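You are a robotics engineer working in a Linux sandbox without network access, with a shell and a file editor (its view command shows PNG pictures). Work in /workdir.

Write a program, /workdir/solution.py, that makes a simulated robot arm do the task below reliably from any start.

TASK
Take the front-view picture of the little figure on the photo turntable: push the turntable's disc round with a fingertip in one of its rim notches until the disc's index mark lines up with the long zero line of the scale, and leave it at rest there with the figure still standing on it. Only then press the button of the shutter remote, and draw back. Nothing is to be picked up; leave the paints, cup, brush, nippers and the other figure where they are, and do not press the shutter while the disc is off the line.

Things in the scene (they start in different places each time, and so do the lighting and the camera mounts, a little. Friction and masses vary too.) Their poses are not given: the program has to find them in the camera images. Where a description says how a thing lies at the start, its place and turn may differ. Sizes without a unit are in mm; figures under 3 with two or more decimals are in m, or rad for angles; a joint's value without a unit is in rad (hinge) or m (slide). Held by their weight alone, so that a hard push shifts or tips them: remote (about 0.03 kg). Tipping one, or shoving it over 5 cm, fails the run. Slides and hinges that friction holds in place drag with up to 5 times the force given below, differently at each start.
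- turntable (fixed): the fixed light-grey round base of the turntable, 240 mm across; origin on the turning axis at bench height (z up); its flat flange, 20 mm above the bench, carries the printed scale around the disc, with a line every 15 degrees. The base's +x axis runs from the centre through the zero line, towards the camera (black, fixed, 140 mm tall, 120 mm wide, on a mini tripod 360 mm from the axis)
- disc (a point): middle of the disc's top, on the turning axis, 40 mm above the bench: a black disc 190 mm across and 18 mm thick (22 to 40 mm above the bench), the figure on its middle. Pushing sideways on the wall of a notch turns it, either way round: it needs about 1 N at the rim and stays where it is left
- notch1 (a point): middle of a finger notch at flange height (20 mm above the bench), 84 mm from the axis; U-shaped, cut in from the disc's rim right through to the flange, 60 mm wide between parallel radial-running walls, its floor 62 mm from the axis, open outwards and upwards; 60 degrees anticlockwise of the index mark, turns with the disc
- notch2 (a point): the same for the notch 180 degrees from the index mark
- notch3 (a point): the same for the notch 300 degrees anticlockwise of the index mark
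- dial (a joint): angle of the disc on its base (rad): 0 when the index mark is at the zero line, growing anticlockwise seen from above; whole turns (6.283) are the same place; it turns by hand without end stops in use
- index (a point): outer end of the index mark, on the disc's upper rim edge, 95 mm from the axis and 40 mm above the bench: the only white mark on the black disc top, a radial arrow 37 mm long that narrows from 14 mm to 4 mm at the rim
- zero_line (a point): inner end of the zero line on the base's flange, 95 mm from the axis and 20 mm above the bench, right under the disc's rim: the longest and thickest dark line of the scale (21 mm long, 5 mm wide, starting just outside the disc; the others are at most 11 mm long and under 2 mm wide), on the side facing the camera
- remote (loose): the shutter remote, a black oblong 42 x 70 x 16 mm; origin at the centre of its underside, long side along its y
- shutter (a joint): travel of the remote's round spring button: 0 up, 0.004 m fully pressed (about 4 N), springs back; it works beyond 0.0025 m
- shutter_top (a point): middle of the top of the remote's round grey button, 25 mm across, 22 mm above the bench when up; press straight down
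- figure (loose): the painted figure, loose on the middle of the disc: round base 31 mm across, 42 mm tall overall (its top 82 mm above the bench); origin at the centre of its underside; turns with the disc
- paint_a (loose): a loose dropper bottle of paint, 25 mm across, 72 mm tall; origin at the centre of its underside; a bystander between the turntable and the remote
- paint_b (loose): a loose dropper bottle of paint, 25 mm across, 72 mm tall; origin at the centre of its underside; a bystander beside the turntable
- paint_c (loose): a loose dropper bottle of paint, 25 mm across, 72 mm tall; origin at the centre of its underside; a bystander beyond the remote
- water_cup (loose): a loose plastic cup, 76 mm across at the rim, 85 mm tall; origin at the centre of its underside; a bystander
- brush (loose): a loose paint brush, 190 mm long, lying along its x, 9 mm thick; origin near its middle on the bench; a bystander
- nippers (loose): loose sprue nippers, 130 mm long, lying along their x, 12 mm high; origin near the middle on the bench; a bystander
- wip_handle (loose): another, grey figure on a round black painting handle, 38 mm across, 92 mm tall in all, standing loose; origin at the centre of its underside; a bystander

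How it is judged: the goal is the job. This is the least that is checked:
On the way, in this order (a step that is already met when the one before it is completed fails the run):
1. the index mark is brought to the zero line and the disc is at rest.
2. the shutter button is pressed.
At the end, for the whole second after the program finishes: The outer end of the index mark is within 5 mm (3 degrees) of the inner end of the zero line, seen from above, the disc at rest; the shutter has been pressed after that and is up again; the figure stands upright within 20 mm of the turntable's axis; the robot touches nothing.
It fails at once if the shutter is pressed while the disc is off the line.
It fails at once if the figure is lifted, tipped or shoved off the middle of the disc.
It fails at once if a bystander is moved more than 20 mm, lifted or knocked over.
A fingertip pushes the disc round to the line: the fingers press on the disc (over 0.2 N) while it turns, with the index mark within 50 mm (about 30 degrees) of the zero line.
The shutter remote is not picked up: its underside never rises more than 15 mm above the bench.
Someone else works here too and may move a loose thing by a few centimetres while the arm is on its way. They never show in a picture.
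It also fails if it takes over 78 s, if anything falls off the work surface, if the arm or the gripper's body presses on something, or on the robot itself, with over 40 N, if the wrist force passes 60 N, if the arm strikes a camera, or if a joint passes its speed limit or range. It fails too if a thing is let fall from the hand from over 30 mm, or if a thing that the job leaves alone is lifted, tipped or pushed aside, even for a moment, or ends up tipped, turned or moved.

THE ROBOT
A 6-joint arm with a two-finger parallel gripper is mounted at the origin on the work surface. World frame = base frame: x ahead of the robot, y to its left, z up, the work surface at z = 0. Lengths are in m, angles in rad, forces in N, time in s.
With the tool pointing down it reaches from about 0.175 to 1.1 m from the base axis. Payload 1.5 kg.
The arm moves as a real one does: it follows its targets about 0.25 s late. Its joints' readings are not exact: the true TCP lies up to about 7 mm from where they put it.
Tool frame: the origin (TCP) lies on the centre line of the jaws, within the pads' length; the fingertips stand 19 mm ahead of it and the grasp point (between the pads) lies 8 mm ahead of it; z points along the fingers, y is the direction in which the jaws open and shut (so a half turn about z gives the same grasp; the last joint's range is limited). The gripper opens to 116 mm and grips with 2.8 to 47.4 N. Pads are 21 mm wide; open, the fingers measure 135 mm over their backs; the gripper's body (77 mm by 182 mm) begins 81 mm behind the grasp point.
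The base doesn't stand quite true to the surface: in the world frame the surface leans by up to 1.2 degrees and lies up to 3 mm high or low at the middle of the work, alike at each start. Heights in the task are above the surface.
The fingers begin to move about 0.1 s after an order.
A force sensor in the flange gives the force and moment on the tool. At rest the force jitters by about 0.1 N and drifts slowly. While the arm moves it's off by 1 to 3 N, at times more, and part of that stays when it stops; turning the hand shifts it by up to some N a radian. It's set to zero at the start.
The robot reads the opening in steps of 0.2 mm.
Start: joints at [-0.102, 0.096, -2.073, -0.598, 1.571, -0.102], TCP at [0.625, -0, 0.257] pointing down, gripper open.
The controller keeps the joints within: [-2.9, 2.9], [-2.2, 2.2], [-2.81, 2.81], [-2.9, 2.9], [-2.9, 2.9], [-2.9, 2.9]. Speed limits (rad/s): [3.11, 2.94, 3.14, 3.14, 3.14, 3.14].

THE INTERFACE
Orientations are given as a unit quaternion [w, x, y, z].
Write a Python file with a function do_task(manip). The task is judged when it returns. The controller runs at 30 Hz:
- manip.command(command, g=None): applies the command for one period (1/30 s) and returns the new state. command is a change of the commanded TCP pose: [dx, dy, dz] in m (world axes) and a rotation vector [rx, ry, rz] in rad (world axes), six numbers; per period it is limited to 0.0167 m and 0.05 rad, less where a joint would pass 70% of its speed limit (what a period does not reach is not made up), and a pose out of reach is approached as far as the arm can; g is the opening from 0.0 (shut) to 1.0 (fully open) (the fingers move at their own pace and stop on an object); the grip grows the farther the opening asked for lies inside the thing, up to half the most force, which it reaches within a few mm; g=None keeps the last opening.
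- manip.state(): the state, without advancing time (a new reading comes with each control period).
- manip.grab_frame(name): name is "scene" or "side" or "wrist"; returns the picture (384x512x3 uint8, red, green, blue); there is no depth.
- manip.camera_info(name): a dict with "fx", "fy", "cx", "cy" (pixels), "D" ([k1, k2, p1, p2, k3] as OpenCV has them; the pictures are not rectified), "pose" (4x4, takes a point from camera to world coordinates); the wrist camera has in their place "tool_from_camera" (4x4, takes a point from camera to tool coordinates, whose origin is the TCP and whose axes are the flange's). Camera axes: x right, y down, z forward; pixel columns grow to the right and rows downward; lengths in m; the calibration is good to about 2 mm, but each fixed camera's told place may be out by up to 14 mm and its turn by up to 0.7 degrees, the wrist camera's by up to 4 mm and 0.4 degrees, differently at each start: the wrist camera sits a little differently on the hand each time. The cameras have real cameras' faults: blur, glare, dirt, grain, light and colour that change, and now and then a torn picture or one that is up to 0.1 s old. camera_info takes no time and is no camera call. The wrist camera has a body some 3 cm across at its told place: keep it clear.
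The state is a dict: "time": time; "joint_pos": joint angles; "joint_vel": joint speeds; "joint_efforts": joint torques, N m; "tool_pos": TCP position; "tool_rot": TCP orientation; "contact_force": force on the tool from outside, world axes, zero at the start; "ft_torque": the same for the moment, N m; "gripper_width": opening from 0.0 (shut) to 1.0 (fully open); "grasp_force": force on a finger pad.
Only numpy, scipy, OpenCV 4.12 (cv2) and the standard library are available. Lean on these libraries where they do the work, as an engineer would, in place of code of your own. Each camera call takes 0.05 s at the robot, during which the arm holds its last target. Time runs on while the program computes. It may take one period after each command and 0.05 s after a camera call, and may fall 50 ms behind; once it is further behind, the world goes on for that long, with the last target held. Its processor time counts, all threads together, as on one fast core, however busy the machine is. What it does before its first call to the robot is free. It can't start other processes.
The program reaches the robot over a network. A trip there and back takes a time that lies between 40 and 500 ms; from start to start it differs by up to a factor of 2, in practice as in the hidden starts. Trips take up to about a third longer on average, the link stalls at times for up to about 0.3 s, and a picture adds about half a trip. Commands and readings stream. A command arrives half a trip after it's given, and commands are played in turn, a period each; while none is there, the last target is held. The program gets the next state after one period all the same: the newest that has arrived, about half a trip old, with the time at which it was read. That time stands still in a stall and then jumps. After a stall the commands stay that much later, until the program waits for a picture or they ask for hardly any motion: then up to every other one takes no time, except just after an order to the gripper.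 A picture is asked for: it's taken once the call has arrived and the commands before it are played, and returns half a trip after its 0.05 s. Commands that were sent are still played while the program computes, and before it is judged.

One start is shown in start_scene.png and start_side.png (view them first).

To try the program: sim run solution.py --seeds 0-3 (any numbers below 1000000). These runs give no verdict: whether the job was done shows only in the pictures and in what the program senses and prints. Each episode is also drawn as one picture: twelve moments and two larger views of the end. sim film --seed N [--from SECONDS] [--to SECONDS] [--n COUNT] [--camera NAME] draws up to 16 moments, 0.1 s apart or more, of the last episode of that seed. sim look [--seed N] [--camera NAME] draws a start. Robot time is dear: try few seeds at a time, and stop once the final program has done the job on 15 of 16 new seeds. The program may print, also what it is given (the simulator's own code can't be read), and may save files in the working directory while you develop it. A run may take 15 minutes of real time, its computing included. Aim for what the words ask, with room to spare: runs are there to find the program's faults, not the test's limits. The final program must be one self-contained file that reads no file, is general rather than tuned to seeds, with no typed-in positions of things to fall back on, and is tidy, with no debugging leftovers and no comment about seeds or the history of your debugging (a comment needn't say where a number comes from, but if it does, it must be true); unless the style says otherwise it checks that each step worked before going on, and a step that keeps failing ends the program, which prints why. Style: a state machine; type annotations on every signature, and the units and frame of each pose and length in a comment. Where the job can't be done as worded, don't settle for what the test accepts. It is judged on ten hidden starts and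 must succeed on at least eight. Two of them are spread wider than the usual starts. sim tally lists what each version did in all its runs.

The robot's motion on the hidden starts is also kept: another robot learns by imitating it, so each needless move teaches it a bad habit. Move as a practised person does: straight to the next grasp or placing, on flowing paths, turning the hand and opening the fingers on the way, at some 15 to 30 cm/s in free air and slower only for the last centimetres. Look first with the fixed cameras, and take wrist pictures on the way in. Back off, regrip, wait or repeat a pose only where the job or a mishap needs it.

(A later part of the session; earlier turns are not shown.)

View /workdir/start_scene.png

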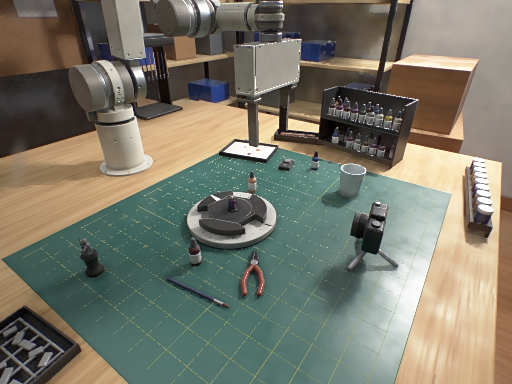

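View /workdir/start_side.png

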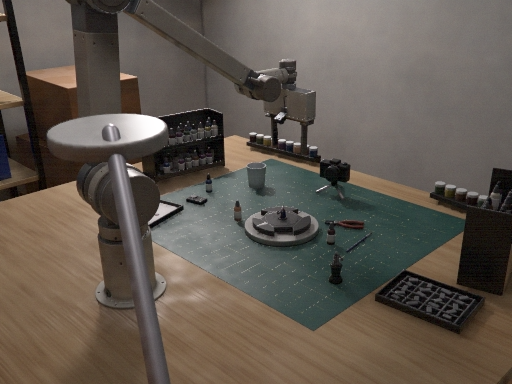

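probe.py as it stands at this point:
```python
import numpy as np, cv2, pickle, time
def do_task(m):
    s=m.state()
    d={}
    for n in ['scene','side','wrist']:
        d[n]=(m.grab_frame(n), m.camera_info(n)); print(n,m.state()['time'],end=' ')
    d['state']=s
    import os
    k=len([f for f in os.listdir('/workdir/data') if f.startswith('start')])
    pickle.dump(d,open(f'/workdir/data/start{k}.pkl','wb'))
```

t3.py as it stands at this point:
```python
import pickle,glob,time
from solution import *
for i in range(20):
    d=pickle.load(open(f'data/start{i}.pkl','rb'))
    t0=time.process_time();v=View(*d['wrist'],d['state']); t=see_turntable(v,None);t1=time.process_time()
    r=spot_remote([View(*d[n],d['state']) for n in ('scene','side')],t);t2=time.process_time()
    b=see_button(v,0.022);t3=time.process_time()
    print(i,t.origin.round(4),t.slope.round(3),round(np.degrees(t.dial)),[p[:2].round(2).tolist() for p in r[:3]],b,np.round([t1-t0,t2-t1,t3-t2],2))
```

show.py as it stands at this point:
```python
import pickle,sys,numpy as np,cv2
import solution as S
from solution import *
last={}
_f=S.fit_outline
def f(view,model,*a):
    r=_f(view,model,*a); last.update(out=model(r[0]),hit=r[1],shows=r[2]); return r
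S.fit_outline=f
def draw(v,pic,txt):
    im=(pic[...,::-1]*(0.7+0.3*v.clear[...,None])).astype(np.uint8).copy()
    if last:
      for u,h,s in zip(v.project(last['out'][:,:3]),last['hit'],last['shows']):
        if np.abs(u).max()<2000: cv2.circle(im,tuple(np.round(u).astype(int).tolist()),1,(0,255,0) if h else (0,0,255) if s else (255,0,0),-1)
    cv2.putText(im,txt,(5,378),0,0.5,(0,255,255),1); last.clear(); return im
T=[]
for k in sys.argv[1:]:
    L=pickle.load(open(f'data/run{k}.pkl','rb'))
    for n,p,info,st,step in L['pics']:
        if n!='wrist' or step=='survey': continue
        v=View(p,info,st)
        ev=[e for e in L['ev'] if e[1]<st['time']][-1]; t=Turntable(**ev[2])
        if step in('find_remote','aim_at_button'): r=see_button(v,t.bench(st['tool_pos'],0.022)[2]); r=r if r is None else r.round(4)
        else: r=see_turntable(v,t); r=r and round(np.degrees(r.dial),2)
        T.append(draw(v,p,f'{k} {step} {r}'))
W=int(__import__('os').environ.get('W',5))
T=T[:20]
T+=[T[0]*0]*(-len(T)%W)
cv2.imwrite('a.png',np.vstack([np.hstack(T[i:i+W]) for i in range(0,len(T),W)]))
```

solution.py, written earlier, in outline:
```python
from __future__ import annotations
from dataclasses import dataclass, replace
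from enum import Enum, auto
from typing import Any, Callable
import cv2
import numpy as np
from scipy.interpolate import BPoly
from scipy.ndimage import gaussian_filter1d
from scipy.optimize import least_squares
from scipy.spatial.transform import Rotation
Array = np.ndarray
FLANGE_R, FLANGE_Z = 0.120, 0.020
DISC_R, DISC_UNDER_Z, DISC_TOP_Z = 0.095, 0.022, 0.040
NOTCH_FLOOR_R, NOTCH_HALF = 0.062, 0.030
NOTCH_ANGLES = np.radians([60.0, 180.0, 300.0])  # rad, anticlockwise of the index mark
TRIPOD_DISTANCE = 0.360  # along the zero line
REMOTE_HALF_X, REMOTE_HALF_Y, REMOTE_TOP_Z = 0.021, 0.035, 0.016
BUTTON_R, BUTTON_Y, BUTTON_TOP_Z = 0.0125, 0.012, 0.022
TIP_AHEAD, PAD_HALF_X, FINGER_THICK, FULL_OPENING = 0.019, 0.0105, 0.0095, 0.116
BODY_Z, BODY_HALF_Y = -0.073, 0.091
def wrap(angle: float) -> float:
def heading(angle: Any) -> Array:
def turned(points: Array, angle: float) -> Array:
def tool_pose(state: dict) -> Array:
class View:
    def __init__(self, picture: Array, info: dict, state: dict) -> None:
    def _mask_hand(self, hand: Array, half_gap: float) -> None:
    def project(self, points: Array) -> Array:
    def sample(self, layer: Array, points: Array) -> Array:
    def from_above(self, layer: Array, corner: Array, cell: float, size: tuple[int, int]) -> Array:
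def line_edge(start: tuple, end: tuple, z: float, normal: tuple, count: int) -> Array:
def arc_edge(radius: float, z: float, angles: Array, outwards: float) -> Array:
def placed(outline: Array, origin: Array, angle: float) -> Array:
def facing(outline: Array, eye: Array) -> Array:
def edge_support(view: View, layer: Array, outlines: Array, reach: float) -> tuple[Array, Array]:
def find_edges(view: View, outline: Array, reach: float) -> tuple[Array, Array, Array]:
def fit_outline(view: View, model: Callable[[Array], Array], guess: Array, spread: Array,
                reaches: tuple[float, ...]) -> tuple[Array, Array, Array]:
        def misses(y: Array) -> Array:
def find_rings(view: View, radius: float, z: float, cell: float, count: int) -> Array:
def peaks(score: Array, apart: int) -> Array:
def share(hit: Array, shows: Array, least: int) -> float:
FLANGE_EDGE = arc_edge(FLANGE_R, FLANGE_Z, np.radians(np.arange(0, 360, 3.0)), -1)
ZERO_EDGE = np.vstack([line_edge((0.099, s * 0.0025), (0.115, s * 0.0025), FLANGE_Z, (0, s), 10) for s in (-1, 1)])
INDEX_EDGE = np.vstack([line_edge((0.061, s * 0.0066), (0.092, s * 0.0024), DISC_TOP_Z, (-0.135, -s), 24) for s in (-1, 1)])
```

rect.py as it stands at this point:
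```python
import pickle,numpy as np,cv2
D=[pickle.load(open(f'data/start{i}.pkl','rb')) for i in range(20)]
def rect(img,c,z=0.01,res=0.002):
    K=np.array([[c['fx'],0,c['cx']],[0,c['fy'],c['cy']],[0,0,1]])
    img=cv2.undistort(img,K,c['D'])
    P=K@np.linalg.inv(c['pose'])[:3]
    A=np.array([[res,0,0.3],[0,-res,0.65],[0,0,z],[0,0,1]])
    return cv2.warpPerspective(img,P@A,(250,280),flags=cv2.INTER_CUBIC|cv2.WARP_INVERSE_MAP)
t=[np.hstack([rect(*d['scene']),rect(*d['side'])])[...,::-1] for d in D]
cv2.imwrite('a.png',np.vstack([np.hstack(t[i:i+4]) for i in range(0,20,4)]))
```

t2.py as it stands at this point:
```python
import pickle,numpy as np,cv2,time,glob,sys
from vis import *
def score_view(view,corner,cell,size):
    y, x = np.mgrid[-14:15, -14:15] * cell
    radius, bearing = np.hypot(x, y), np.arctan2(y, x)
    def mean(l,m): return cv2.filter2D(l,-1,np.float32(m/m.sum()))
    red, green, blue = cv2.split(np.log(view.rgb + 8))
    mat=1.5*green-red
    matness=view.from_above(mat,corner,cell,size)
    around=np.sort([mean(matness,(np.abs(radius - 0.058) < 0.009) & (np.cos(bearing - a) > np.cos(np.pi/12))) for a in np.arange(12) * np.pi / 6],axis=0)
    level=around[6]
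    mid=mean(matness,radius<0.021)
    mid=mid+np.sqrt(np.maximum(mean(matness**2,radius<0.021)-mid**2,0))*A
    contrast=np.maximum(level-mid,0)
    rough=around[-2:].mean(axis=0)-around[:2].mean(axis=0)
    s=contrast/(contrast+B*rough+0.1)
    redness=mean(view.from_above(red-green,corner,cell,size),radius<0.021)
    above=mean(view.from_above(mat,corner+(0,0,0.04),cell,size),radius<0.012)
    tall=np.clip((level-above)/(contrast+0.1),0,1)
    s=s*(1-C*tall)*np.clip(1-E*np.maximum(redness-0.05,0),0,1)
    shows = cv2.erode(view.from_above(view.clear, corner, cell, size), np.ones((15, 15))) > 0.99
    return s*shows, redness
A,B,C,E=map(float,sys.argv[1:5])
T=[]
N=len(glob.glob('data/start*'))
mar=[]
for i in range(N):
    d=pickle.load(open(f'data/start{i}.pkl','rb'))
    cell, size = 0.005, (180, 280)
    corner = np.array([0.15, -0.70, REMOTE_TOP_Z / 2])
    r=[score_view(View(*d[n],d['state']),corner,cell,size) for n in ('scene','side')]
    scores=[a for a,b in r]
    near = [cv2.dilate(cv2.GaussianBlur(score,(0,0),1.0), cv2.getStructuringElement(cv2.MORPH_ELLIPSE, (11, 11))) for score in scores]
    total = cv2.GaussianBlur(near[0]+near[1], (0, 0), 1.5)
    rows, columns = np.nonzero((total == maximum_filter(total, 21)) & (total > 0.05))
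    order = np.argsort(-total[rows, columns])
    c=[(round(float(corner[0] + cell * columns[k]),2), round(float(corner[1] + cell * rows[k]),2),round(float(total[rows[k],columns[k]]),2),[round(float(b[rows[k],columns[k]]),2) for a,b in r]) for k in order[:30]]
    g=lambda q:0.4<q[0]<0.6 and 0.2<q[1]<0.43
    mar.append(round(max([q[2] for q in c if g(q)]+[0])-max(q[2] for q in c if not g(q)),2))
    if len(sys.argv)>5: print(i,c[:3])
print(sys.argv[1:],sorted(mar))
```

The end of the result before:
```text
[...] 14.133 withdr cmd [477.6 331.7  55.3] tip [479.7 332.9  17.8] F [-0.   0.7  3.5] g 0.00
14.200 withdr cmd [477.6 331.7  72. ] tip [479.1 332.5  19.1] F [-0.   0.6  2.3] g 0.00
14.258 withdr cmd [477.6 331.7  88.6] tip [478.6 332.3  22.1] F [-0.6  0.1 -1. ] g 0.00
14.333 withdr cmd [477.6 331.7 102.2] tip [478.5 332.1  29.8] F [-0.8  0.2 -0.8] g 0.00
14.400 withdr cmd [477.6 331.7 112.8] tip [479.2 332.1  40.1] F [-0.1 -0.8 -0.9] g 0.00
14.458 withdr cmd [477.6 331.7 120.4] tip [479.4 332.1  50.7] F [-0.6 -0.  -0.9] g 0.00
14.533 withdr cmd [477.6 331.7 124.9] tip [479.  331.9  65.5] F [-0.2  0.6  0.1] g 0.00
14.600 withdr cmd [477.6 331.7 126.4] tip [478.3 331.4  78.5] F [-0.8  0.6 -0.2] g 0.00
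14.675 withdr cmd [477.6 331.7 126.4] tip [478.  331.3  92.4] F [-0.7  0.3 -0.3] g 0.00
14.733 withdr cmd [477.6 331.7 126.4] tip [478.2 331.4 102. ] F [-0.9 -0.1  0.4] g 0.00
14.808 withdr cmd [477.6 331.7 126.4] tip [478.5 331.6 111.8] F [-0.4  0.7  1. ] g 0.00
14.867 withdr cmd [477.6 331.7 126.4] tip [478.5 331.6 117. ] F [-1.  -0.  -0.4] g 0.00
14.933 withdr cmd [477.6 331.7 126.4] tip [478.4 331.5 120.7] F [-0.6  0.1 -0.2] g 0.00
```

```bash
cd /workdir; for s in $(seq 20 43); do sim run probe.py --seeds $s-$s >/dev/null; done; sed -i 's/range(20)/range(44)/' t3.py; python3 t3.py | tail -24; sed -i 's/range(20)\]/range(20,44)]/; s/range(0,20,4)/range(0,24,4)/' rect.py; python3 rect.py
```

View /workdir/a.png

```text
20 [ 0.5772 -0.0027 -0.0065] [-0.019  0.029] -170 [[0.62, 0.26], [0.39, 0.31], [0.7, 0.6]] [0.62532421 0.27283252 0.022     ] [0.06 0.09 0.03]
21 [ 0.5894  0.0376 -0.0057] [0.001 0.019] 160 [[0.7, 0.25], [0.4, 0.34], [0.32, -0.11]] None [0.05 0.08 0.03]
22 [ 0.5296 -0.1385 -0.0131] [-0.014  0.012] -103 [[0.49, 0.34], [0.68, 0.26], [0.39, 0.33]] None [0.05 0.08 0.03]
23 [ 0.5697  0.0248 -0.0031] [-0.001  0.019] -129 [[0.61, 0.26], [0.28, 0.29], [0.38, -0.38]] [0.6328426  0.26479109 0.022     ] [0.05 0.08 0.03]
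24 [ 0.5547  0.0119 -0.0086] [-0.003  0.031] 106 [[0.5, 0.33], [0.62, -0.21], [0.72, 0.24]] None [0.05 0.09 0.04]
25 [ 0.5892  0.0309 -0.0065] [0.005 0.033] 148 [[0.64, 0.29], [0.33, 0.3], [0.43, -0.34]] [0.56418783 0.2002499  0.022     ] [0.05 0.08 0.03]
26 [ 0.5865 -0.0754 -0.0094] [-0.014  0.025] 147 [[0.53, 0.36], [0.4, 0.33], [0.2, 0.05]] None [0.05 0.08 0.03]
27 [ 0.5107  0.0212 -0.0078] [-0.002  0.015] 41 [[0.52, 0.41], [0.47, -0.38], [0.39, 0.3]] None [0.06 0.1  0.03]
28 [ 0.5448  0.124  -0.0076] [-0.016  0.028] 77 [[0.52, 0.42], [0.6, -0.1], [0.38, 0.32]] None [0.05 0.08 0.03]
29 [ 0.5209 -0.0129 -0.0066] [-0.011  0.022] 157 [[0.68, 0.24], [0.62, -0.24], [0.39, 0.3]] None [0.05 0.08 0.03]
30 [ 0.5281 -0.0282 -0.0103] [0.002 0.023] -57 [[0.8, 0.59], [0.32, 0.29], [0.65, -0.21]] None [0.05 0.08 0.03]
31 [ 0.5737 -0.0937 -0.0085] [-0.014  0.019] 144 [[0.52, 0.35], [0.68, -0.28], [0.64, 0.6]] None [0.06 0.09 0.03]
32 [ 0.5424 -0.1678 -0.0092] [-0.002  0.026] -63 [[0.5, 0.35], [0.77, 0.26], [0.39, 0.33]] None [0.05 0.09 0.03]
33 [ 0.561  -0.028  -0.0096] [-0.013  0.026] -126 [[0.55, 0.31], [0.78, 0.28], [0.38, 0.31]] None [0.05 0.08 0.03]
34 [ 0.5255  0.0796 -0.005 ] [-0.005  0.016] -154 [[0.5, 0.38], [0.37, 0.31], [0.38, -0.32]] [ 0.53540319 -0.08113659  0.022     ] [0.04 0.08 0.03]
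35 [ 0.6071 -0.109  -0.014 ] [-0.014  0.029] 155 [[0.52, 0.18], [0.2, 0.1], [0.36, 0.28]] [0.54774491 0.2050614  0.022     ] [0.05 0.09 0.03]
36 [ 0.4586 -0.0421 -0.0127] [-0.07   0.012] -84 [[0.56, 0.38], [0.38, 0.32], [0.37, -0.39]] None [0.05 0.08 0.03]
37 [ 0.5419  0.0645 -0.0096] [-0.002  0.024] -83 [[0.51, 0.4], [0.4, 0.31], [0.29, 0.28]] None [0.05 0.08 0.03]
38 [ 0.5579  0.0373 -0.0054] [-0.003  0.026] 120 [[0.49, 0.34], [0.3, 0.29], [0.67, 0.34]] None [0.05 0.1  0.03]
39 [ 0.5191  0.0021 -0.0069] [-0.011  0.023] 157 [[0.52, 0.36], [0.64, -0.19], [0.46, -0.38]] None [0.05 0.08 0.03]
40 [ 0.538  -0.0465 -0.0123] [-0.012  0.025] -135 [[0.48, 0.34], [0.36, 0.33], [0.76, 0.3]] None [0.05 0.08 0.03]
41 [ 0.525  -0.1786 -0.0053] [-0.     0.012] -83 [[0.52, 0.41], [0.66, 0.28], [0.38, 0.33]] [ 0.5165017  -0.01677688  0.022     ] [0.04 0.07 0.03]
42 [ 0.5966 -0.1397 -0.0105] [-0.007  0.022] 163 [[0.6, 0.36], [0.37, 0.33], [0.42, -0.36]] [0.54462924 0.01750267 0.022     ] [0.05 0.08 0.03]
43 [ 0.563  -0.1002 -0.0097] [-0.009  0.021] 156 [[0.76, 0.26], [0.5, 0.45], [0.37, 0.37]] None [0.05 0.09 0.03]
```

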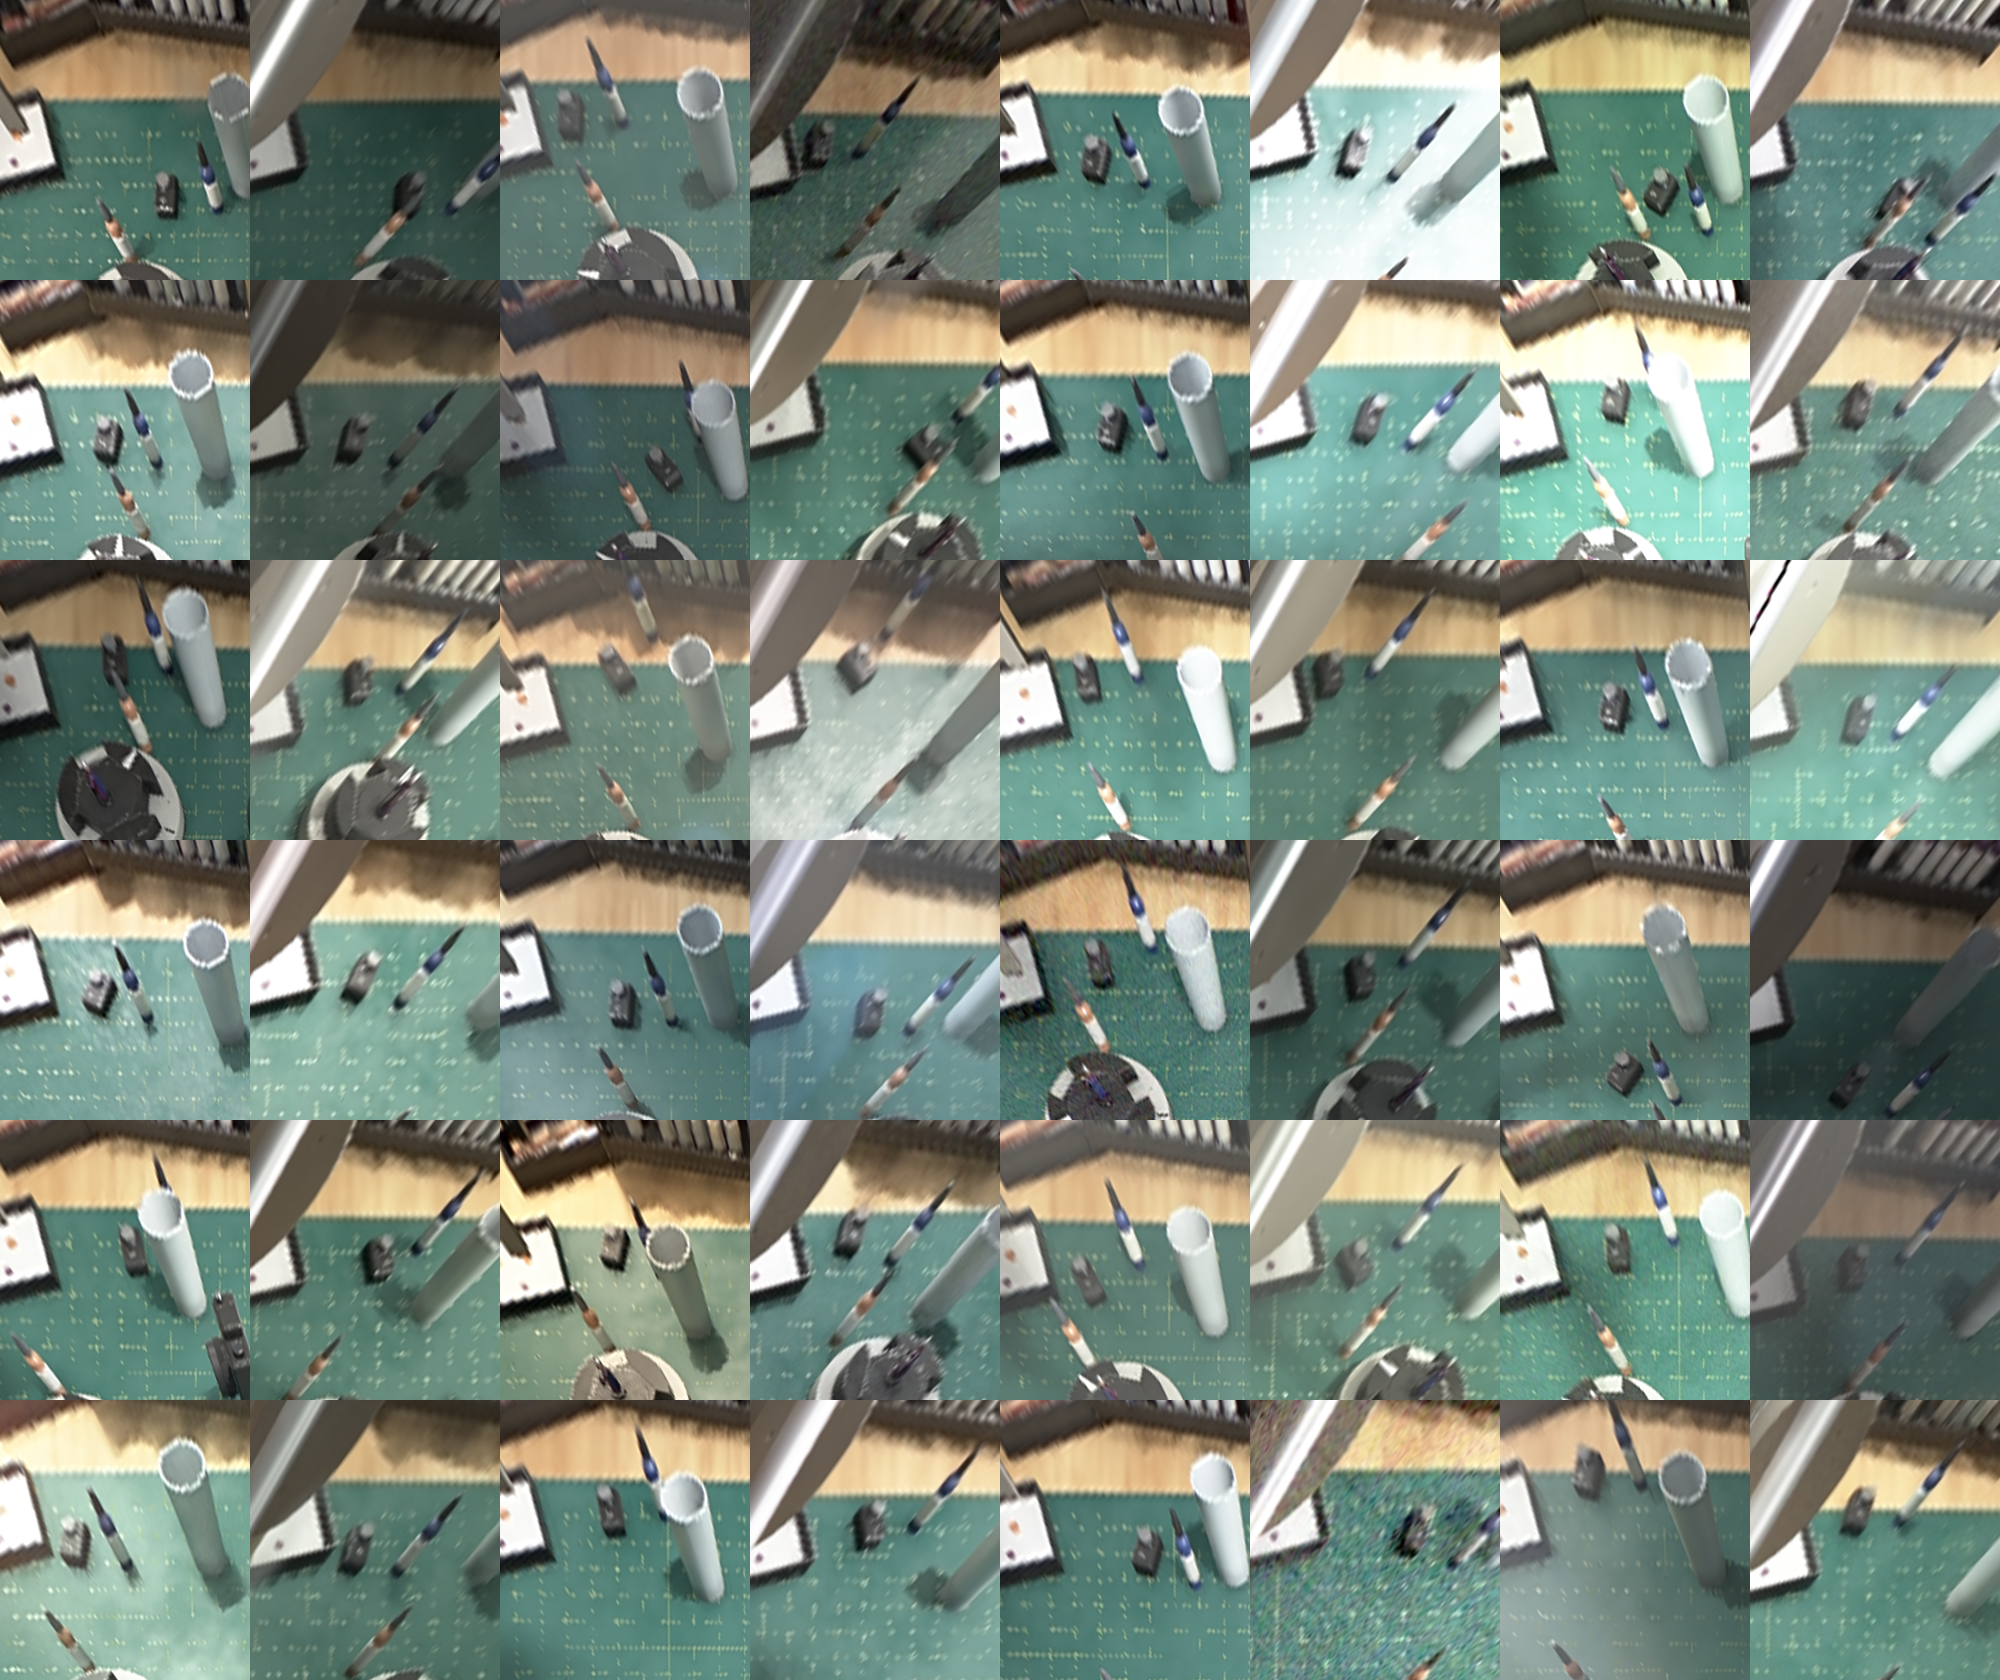

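```bash
cd /workdir; cat > t2.py <<'E'
import pickle,numpy as np,cv2,time,glob,sys,itertools
from solution import *
cell, size = 0.005, (150, 240)
corner = np.array([0.2, -0.60, REMOTE_TOP_Z / 2])
y, x = np.mgrid[-14:15, -14:15] * cell
distance, bearing = np.hypot(x, y), np.arctan2(y, x)
def mean(l,m): return cv2.filter2D(l,-1,np.float32(m/m.sum()))
def feats(view,g,R):
    layer=view.matness+(g-0.5)/0.5*(view.matness+view.redness)
    m=view.from_above(layer,corner,cell,size)
    around=np.sort([mean(m,(np.abs(distance - R) < 0.008) & (np.cos(bearing - a) > np.cos(np.pi/12))) for a in np.arange(12) * np.pi / 6],axis=0)
    ins=distance<0.021; mid=mean(m,ins); sd=np.sqrt(np.abs(mean(m*m,ins)-mid**2))
    above=mean(view.from_above(layer,corner+(0,0,0.04),cell,size),distance<0.012)
    red=np.clip(3*(mean(view.from_above(view.redness,corner,cell,size),ins)-0.05),0,1)
    shows = cv2.erode(view.from_above(view.clear, corner, cell, size), np.ones((15, 15))) > 0.99
    return around,mid,sd,above,red,shows
def score(f,A,lo,hi,B,C,eps):
    around,mid,sd,above,red,shows=f
    contrast=np.maximum(around[lo:hi].mean(0)-mid-A*sd,0)
    clutter=around[hi]-around[:2].mean(0)
    tall=np.clip((around[hi]-above)/(np.maximum(around[hi]-mid,0)+0.1),0,1)
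    return np.float32(shows*contrast/(contrast+B*clutter+eps)*(1-C*tall)*(1-red))
D=[pickle.load(open(f'data/start{i}.pkl','rb')) for i in range(44)]
V=[[View(*d[n],d['state']) for n in ('scene','side')] for d in D]
TT=[see_turntable(View(*d['wrist'],d['state']),None) for d in D]
res=[]
for g,R in itertools.product((0.5,1.0,2.0),(0.052,0.06)):
  F=[[feats(v,g,R) for v in vs] for vs in V]
  for p in itertools.product((0.5,1),(2,),(4,6),(1,2.5),(0.5,0.9),(0.2*g+0.1,)):
    mar=[]
    for f,t in zip(F,TT):
        s=sum(cv2.dilate(cv2.GaussianBlur(score(k,*p),(0,0),1.0),cv2.getStructuringElement(cv2.MORPH_ELLIPSE,(11,11))) for k in f)
        s=cv2.GaussianBlur(s,(0,0),1.5); pk=peaks(s,21); pl=corner+cell*pk; sc=s[pk[:,1],pk[:,0]]
        ok=np.linalg.norm(pl-t.origin,axis=1)>0.155
        good=(pl[:,0]>0.43)&(pl[:,0]<0.66)&(pl[:,1]>0.17)&(pl[:,1]<0.48)
        mar.append(max(list(sc[good&ok])+[0.01])/max(list(sc[~good&ok])+[0.01]))
    res.append((np.mean(np.log(np.sort(mar)[:8])),g,R,p,np.round(np.sort(mar)[:8],2),np.argsort(mar)[:4]))
for r in sorted(res,key=lambda r:-r[0])[:12]: print(*r)
E
python3 t2.py
python3 - <<'E'
import pickle
from show import *
E
cat > t4.py <<'E'
import pickle,sys,numpy as np,cv2
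exec(open('show.py').read().split('T=[]')[0])
T=[]
for i in (36,41,32,27,42,35):
    d=pickle.load(open(f'data/start{i}.pkl','rb')); v=View(*d['wrist'],d['state']); t=see_turntable(v,None); T.append(draw(v,d['wrist'][0],str(i)))
d=pickle.load(open(f'data/start3.pkl','rb'))
z=[cv2.resize(d['scene'][0][60:188,260:452,::-1],None,fx=4,fy=4,interpolation=cv2.INTER_CUBIC),cv2.resize(d['side'][0][90:218,100:292,::-1],None,fx=4,fy=4,interpolation=cv2.INTER_CUBIC)]
cv2.imwrite('a.png',np.vstack([np.hstack(z),np.hstack(T[:3]),np.hstack(T[3:])]))
E
python3 t4.py
```

View /workdir/a.png

```text
0.19367297 1.0 0.052 (1, 2, 6, 2.5, 0.9, 0.30000000000000004) [0.73 1.14 1.19 1.27 1.3  1.31 1.47 1.5 ] [29 21 12 17]
0.19215608 1.0 0.052 (0.5, 2, 6, 2.5, 0.5, 0.30000000000000004) [1.   1.11 1.18 1.21 1.28 1.29 1.33 1.33] [12 29 21 39]
0.18732455 2.0 0.052 (0.5, 2, 6, 2.5, 0.9, 0.5) [1.01 1.16 1.2  1.21 1.24 1.26 1.29 1.31] [29 12 42 43]
0.18366536 1.0 0.052 (0.5, 2, 6, 2.5, 0.9, 0.30000000000000004) [0.7  0.95 1.33 1.35 1.36 1.37 1.38 1.4 ] [29 12 21  1]
0.18039817 1.0 0.052 (1, 2, 6, 2.5, 0.5, 0.30000000000000004) [1.01 1.05 1.12 1.18 1.21 1.3  1.33 1.45] [21 29 12 40]
0.17954957 1.0 0.052 (1, 2, 6, 1, 0.9, 0.30000000000000004) [0.74 1.   1.14 1.27 1.38 1.4  1.42 1.43] [29 12 21 17]
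0.16439225 1.0 0.052 (1, 2, 6, 1, 0.5, 0.30000000000000004) [1.   1.01 1.02 1.21 1.25 1.27 1.37 1.38] [21 29 12 17]
0.16316658 2.0 0.06 (1, 2, 6, 2.5, 0.9, 0.5) [0.93 1.03 1.19 1.21 1.22 1.25 1.31 1.34] [40 29 43 12]
0.1604979 2.0 0.052 (0.5, 2, 6, 2.5, 0.5, 0.5) [1.09 1.11 1.15 1.15 1.19 1.21 1.24 1.27] [12 39 42 15]
0.15281722 1.0 0.06 (1, 2, 6, 2.5, 0.9, 0.30000000000000004) [0.59 0.95 1.07 1.27 1.33 1.39 1.51 1.62] [29 12 40 21]
0.15221463 2.0 0.052 (1, 2, 6, 2.5, 0.9, 0.5) [0.95 1.07 1.11 1.13 1.21 1.22 1.34 1.34] [29 21 40 43]
0.13997433 2.0 0.052 (1, 2, 6, 1, 0.9, 0.5) [0.94 1.11 1.14 1.2  1.2  1.21 1.21 1.22] [29 21 15 12]
Traceback (most recent call last):
  File "<stdin>", line 2, in <module>
  File "/workdir/show.py", line 27, in <module>
    T+=[T[0]*0]*(-len(T)%W)
        ~^^^
IndexError: list index out of range
```

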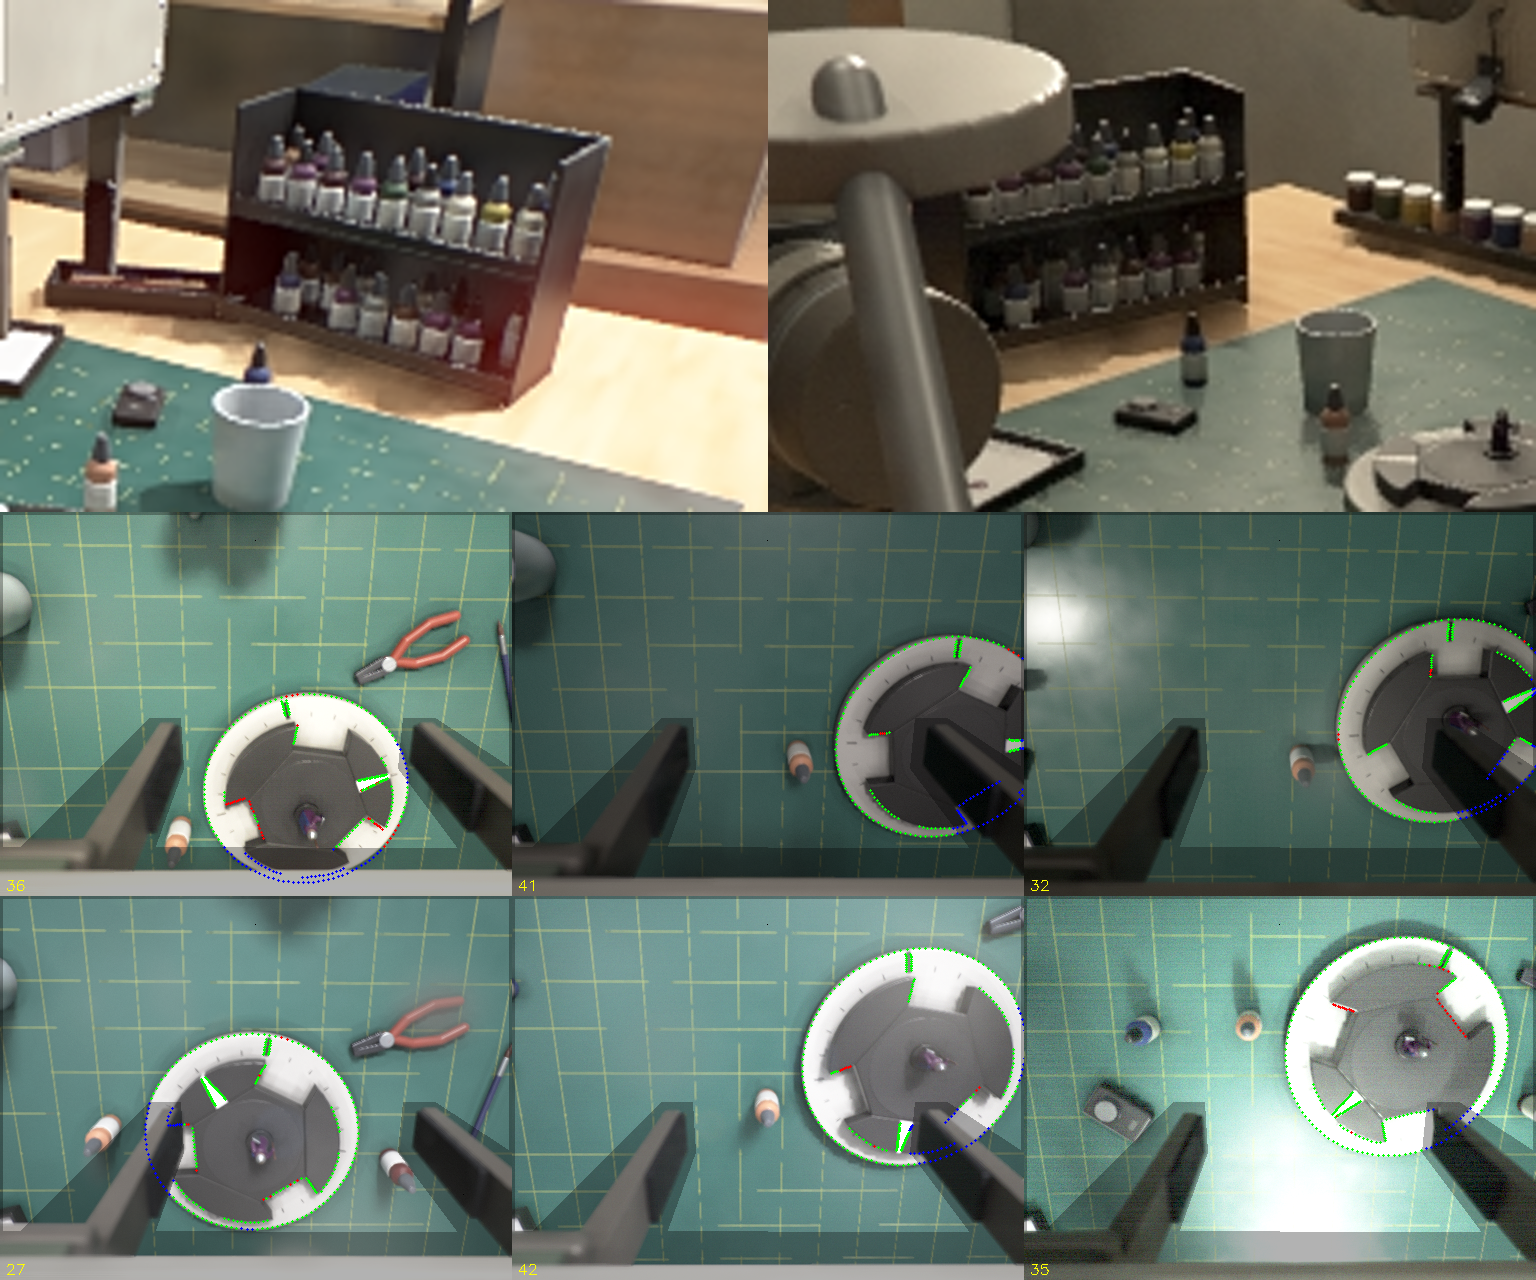

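```bash
cd /workdir; python3 - <<'E'
import pickle,numpy as np,cv2
from solution import *
D=[pickle.load(open(f'data/start{i}.pkl','rb')) for i in range(44)]
o=[]
for n in('scene','side'):
    a=np.mean([View(*d[n],d['state']).from_above(cv2.undistort(d[n][0],np.array([[d[n][1]['fx'],0,d[n][1]['cx']],[0,d[n][1]['fy'],d[n][1]['cy']],[0,0,1]]),d[n][1]['D']).astype(np.float32),np.array([0.2,0.2,0.003]),0.001,(700,500)) for d in D],0)[::-1,:,::-1].astype(np.uint8).copy()
    for k in range(0,700,50): cv2.line(a,(k,0),(k,500),(255,255,255),1); cv2.line(a,(0,k),(700,k),(255,255,255),1); cv2.putText(a,f'{700-k}',(0,k),0,.4,(0,255,255));cv2.putText(a,f'{200+k}',(k,495),0,.4,(0,255,255))
    o.append(a)
z=cv2.resize(D[36]['wrist'][0][170:345,190:423,::-1],(700,525),interpolation=cv2.INTER_CUBIC)[:500]
cv2.imwrite('a.png',np.hstack(o+[z]))
E
```

View /workdir/a.png

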